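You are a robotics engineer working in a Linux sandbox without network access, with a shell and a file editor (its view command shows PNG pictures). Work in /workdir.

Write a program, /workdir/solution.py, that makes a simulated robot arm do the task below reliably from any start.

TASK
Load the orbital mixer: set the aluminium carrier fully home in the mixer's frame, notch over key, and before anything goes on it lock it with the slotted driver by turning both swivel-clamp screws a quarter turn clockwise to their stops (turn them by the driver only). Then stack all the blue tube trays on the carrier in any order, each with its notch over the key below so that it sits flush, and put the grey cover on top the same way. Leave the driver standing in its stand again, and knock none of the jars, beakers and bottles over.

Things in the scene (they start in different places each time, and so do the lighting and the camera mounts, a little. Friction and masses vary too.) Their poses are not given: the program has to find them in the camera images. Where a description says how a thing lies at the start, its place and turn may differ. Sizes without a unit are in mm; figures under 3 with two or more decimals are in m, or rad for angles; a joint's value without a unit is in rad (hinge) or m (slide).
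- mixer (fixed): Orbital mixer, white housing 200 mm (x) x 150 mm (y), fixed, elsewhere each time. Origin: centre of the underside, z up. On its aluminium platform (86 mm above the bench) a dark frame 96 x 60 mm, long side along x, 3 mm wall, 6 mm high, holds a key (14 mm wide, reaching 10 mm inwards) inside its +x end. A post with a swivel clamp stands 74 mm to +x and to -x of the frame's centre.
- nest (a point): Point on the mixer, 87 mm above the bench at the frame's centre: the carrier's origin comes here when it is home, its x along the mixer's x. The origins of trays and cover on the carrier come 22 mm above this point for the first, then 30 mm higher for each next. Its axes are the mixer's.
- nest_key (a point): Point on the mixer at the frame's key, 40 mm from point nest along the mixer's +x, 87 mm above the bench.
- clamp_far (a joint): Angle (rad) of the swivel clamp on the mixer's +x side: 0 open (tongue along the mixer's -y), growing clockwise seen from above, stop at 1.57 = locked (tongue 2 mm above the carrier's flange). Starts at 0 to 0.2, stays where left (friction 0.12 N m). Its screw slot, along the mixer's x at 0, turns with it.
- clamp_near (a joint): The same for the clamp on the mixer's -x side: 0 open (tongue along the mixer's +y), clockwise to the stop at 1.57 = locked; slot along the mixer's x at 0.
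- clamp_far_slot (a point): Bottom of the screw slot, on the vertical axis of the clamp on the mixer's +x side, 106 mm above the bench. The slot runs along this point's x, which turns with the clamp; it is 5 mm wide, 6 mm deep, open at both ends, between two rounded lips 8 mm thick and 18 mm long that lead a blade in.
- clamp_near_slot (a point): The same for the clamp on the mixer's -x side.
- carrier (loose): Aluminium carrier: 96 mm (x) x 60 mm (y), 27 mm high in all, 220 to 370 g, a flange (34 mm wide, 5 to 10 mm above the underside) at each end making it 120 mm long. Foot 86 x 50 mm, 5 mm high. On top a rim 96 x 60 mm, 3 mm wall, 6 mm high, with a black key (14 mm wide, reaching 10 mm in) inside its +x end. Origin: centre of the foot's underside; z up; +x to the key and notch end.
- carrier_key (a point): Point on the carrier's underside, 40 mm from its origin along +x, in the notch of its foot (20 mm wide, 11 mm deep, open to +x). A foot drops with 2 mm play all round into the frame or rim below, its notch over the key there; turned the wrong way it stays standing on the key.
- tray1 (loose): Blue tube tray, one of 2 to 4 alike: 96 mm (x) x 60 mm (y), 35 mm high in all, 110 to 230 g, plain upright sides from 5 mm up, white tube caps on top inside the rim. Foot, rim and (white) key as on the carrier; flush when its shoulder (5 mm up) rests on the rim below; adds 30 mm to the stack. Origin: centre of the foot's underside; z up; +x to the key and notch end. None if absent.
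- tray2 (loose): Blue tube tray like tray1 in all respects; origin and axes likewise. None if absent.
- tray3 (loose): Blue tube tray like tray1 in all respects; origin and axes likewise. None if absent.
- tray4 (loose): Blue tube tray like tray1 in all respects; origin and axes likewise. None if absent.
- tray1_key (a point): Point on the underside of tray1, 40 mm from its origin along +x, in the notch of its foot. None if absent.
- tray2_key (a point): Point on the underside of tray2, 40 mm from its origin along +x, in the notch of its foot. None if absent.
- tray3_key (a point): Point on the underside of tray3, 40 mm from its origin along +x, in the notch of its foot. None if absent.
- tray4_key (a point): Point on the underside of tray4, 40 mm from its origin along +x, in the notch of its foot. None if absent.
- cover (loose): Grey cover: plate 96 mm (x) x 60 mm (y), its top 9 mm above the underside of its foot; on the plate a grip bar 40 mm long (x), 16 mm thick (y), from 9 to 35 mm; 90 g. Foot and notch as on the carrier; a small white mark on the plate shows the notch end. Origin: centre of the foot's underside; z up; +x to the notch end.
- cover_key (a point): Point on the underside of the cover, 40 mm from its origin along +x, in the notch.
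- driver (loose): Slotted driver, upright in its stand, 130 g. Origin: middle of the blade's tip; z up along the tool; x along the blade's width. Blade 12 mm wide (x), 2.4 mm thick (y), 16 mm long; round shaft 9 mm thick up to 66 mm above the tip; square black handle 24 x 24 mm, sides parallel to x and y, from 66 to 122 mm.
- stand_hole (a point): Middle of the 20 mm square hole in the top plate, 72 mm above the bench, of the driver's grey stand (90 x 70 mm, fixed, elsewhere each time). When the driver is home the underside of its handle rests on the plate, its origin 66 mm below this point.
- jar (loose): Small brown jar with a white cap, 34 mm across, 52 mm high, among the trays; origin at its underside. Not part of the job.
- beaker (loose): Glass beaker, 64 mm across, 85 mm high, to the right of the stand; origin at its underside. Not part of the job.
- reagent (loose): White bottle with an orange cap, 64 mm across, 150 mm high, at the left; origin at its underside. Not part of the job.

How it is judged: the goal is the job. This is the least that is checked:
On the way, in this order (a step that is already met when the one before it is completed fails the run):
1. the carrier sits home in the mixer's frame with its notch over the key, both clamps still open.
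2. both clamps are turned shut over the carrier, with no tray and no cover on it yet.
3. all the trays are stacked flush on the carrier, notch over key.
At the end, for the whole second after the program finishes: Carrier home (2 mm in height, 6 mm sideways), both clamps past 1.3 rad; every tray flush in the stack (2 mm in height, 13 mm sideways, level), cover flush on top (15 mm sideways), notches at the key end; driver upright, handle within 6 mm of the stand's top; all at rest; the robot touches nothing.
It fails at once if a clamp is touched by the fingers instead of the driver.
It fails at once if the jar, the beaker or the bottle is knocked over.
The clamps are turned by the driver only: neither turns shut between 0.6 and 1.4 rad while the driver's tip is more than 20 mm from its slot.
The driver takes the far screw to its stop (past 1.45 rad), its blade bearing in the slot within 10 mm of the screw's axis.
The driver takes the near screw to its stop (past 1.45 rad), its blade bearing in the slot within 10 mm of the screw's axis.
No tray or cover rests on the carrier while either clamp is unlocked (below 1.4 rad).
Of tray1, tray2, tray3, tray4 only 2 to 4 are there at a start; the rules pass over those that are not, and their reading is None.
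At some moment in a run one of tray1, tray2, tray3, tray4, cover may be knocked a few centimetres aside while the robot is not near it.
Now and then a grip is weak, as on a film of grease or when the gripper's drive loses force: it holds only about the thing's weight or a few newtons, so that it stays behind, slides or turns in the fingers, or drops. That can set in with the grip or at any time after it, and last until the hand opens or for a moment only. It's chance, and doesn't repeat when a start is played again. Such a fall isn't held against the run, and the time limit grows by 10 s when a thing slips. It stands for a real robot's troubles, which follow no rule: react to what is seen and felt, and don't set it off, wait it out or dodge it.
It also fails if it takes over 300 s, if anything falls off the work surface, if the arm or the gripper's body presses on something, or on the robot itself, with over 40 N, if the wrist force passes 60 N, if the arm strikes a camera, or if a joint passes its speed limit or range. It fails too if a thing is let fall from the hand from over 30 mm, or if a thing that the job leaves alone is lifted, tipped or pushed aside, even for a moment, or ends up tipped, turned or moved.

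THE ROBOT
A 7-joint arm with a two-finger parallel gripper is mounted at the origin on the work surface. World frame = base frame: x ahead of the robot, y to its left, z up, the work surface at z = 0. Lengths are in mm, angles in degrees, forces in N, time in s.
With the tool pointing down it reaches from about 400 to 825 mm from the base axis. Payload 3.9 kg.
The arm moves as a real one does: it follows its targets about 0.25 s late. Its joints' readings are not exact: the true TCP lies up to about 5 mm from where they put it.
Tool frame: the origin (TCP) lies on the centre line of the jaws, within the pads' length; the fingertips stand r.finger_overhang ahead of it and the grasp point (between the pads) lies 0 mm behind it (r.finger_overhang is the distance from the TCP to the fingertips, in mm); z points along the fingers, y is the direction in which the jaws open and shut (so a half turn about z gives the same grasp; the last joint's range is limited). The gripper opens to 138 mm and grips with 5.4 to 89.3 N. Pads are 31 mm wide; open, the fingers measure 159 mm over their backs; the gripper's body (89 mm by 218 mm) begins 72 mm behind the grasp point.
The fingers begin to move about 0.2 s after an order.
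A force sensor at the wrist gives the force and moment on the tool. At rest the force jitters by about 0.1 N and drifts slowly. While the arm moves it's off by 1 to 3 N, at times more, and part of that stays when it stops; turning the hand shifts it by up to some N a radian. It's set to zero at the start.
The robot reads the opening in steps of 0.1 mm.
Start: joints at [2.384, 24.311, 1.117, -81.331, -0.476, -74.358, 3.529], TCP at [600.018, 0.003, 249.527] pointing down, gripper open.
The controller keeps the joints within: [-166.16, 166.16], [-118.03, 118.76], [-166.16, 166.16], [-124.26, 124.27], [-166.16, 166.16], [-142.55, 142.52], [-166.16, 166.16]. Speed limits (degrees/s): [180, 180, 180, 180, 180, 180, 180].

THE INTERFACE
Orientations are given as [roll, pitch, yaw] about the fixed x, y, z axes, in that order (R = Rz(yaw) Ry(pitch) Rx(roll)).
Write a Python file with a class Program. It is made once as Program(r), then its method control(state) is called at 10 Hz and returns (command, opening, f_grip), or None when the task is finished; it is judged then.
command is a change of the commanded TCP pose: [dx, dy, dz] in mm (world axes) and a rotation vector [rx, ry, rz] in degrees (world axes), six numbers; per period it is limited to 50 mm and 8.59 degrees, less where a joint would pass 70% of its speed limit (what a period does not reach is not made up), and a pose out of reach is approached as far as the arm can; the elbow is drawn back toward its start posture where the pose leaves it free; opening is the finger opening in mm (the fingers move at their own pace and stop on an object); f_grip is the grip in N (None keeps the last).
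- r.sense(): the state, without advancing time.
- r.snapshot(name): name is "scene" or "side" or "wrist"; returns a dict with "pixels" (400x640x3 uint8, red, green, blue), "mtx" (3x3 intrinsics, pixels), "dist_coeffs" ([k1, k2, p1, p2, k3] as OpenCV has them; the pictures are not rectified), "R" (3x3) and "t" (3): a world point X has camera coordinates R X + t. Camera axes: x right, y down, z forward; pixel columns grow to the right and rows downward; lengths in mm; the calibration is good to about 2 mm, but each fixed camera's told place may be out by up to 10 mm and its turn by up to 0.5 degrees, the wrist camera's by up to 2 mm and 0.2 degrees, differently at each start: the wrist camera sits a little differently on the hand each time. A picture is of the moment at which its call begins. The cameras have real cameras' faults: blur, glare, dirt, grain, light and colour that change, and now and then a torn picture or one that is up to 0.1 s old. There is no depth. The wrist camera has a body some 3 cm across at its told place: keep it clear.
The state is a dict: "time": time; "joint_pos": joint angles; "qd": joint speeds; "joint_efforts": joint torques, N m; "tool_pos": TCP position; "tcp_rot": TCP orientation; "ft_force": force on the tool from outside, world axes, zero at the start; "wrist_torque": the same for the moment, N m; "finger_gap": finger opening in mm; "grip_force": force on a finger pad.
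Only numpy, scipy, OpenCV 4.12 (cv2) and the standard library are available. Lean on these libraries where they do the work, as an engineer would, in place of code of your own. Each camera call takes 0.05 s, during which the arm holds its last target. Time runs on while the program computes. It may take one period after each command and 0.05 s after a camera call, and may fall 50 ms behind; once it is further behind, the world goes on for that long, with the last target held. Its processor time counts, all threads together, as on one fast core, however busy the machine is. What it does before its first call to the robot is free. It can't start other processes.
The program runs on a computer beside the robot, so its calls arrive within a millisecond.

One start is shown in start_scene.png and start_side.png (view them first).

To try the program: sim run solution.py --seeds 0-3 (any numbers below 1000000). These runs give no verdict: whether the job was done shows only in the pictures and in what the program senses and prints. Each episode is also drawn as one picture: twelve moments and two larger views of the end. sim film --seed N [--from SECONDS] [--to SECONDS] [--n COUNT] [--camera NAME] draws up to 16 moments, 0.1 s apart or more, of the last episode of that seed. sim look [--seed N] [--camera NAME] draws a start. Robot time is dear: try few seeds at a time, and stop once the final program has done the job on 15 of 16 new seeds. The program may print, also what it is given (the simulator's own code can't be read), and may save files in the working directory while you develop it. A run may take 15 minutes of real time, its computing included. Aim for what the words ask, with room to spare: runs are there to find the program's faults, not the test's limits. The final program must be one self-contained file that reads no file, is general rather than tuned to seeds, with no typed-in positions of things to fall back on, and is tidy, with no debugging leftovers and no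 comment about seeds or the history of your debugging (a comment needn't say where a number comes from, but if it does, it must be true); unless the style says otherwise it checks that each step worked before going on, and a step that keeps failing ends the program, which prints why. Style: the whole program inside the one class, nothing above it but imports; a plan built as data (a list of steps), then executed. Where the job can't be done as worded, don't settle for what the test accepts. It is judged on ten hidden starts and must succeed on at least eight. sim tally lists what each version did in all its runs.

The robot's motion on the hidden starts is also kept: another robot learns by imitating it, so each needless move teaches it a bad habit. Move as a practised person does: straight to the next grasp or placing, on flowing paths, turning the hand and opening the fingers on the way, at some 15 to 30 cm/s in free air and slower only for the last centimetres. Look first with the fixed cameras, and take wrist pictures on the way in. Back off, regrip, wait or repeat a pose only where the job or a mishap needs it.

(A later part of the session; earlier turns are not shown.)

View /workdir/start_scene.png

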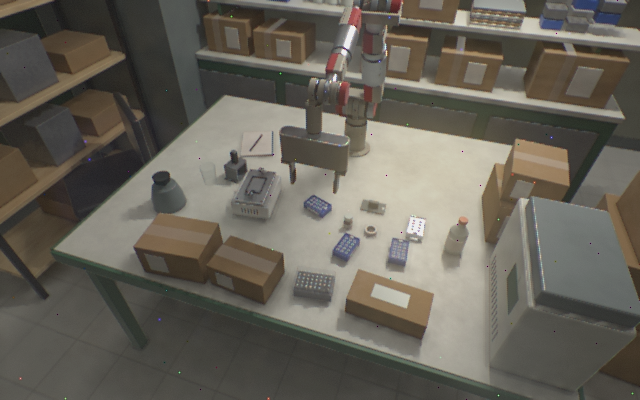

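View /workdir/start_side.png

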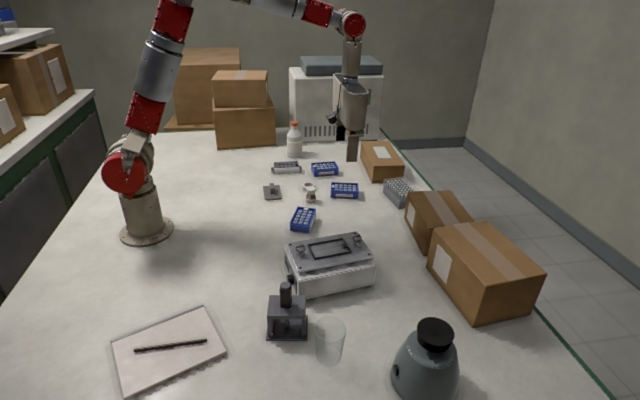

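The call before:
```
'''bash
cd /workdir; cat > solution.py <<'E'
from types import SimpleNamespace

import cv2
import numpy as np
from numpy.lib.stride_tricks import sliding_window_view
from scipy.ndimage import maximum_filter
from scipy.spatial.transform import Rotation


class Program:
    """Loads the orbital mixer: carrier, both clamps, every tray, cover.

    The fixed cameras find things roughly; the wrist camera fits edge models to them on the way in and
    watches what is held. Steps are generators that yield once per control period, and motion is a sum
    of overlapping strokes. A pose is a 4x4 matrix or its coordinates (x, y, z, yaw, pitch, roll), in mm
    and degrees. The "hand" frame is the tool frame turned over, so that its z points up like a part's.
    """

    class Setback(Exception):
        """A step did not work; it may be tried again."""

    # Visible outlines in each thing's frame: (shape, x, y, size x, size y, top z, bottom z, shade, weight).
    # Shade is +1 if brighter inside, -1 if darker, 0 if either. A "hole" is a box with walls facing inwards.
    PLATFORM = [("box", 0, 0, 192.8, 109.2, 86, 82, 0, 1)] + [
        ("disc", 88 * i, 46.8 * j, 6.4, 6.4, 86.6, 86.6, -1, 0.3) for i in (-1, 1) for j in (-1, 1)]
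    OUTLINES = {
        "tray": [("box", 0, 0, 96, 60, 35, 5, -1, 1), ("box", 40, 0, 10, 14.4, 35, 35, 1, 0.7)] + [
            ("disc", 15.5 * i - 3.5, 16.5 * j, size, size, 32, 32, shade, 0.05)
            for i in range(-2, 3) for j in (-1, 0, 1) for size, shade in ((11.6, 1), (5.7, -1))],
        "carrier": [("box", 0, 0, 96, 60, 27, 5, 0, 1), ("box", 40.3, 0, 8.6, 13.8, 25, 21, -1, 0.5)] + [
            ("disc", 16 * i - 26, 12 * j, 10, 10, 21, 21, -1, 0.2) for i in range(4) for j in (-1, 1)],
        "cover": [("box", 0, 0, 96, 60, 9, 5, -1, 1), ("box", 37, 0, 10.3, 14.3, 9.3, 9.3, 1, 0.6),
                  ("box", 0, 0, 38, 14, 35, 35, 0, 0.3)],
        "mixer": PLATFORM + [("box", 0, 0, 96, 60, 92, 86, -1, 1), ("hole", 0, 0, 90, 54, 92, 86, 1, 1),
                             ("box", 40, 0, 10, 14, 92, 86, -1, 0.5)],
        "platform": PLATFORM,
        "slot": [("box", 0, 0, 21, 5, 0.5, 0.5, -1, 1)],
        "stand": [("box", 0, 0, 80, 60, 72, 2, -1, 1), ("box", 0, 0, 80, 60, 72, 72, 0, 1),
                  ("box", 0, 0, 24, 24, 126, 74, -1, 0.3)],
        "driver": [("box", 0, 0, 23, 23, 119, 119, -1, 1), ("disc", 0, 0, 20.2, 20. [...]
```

View /workdir/pics/z.png

```text
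data/s0.pkl 1.9 [0.21, 0.5, 0.46, 0.46, 0.44] carrier [432. 388.   0. -40.] bottle [474. 523.] 90 54
data/s1.pkl 1.8 [0.17, 0.44, 0.4, 0.24, 0.22] carrier [471. 409.   0. 170.] bottle [594. 499.] 0 29
data/s2.pkl 1.7 [0.23, 0.42, 0.39, 0.34, -1.0] carrier [429. 376.   0. 150.] bottle [507. 490.] 270 7
data/s3.pkl 1.7 [0.18, 0.31, 0.29, 0.27, 0.18] carrier [474. 385.   0.  10.] bottle [507. 490.] 270 22
data/s4.pkl 1.8 [0.16, 0.62, 0.46, 0.34, 0.27] carrier [456. 379.   0. -30.] bottle [552. 490.] 90 68
data/s5.pkl 1.8 [0.22, 0.44, 0.43, 0.42, 0.4] carrier [417. 391.   0.  20.] bottle [555. 502.] 0 22
data/s6.pkl 1.7 [0.21, 0.47, 0.46, 0.37, 0.31] carrier [435. 361.   0.  10.] bottle [597. 463.] 0 51
data/s7.pkl 1.7 [0.2, 0.57, 0.52, 0.39, 0.32] carrier [462. 376.   0. -20.] bottle [474. 511.] 90 54
data/s8.pkl 1.7 [0.2, 0.4, 0.39, 0.37, 0.34] carrier [444. 298.   0. -30.] bottle [492. 556.] 0 8
data/s9.pkl 1.7 [0.19, 0.39, 0.31, 0.22, -1.0] carrier [456. 385.   0.  10.] bottle [525. 532.] 0 23
data/s10.pkl 1.7 [0.19, 0.45, 0.41, 0.32, 0.29] carrier [471. 376.   0.  20.] bottle [477. 505.] 270 43
data/s11.pkl 1.9 [0.25, 0.43, 0.42, -1.0] carrier [408. 304.   0.   0.] bottle [522. 517.] 0 68
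data/s12.pkl 1.7 [0.24, 0.43, 0.42, 0.4, 0.27] carrier [489. 307.   0. -20.] bottle [486. 517.] 0 46
data/s13.pkl 1.7 [0.16, 0.62, 0.54, -1.0] carrier [435. 343.   0. -30.] bottle [510. 529.] 0 58
data/s14.pkl 1.7 [0.23, 0.45, 0.42, 0.41, 0.37] carrier [498. 310.   0. -30.] bottle [459. 511.] 0 65
data/s15.pkl 1.8 [0.21, 0.48, 0.45, 0.4, -1.0] carrier [414. 340.   0.  10.] bottle [513. 496.] 0 53
```

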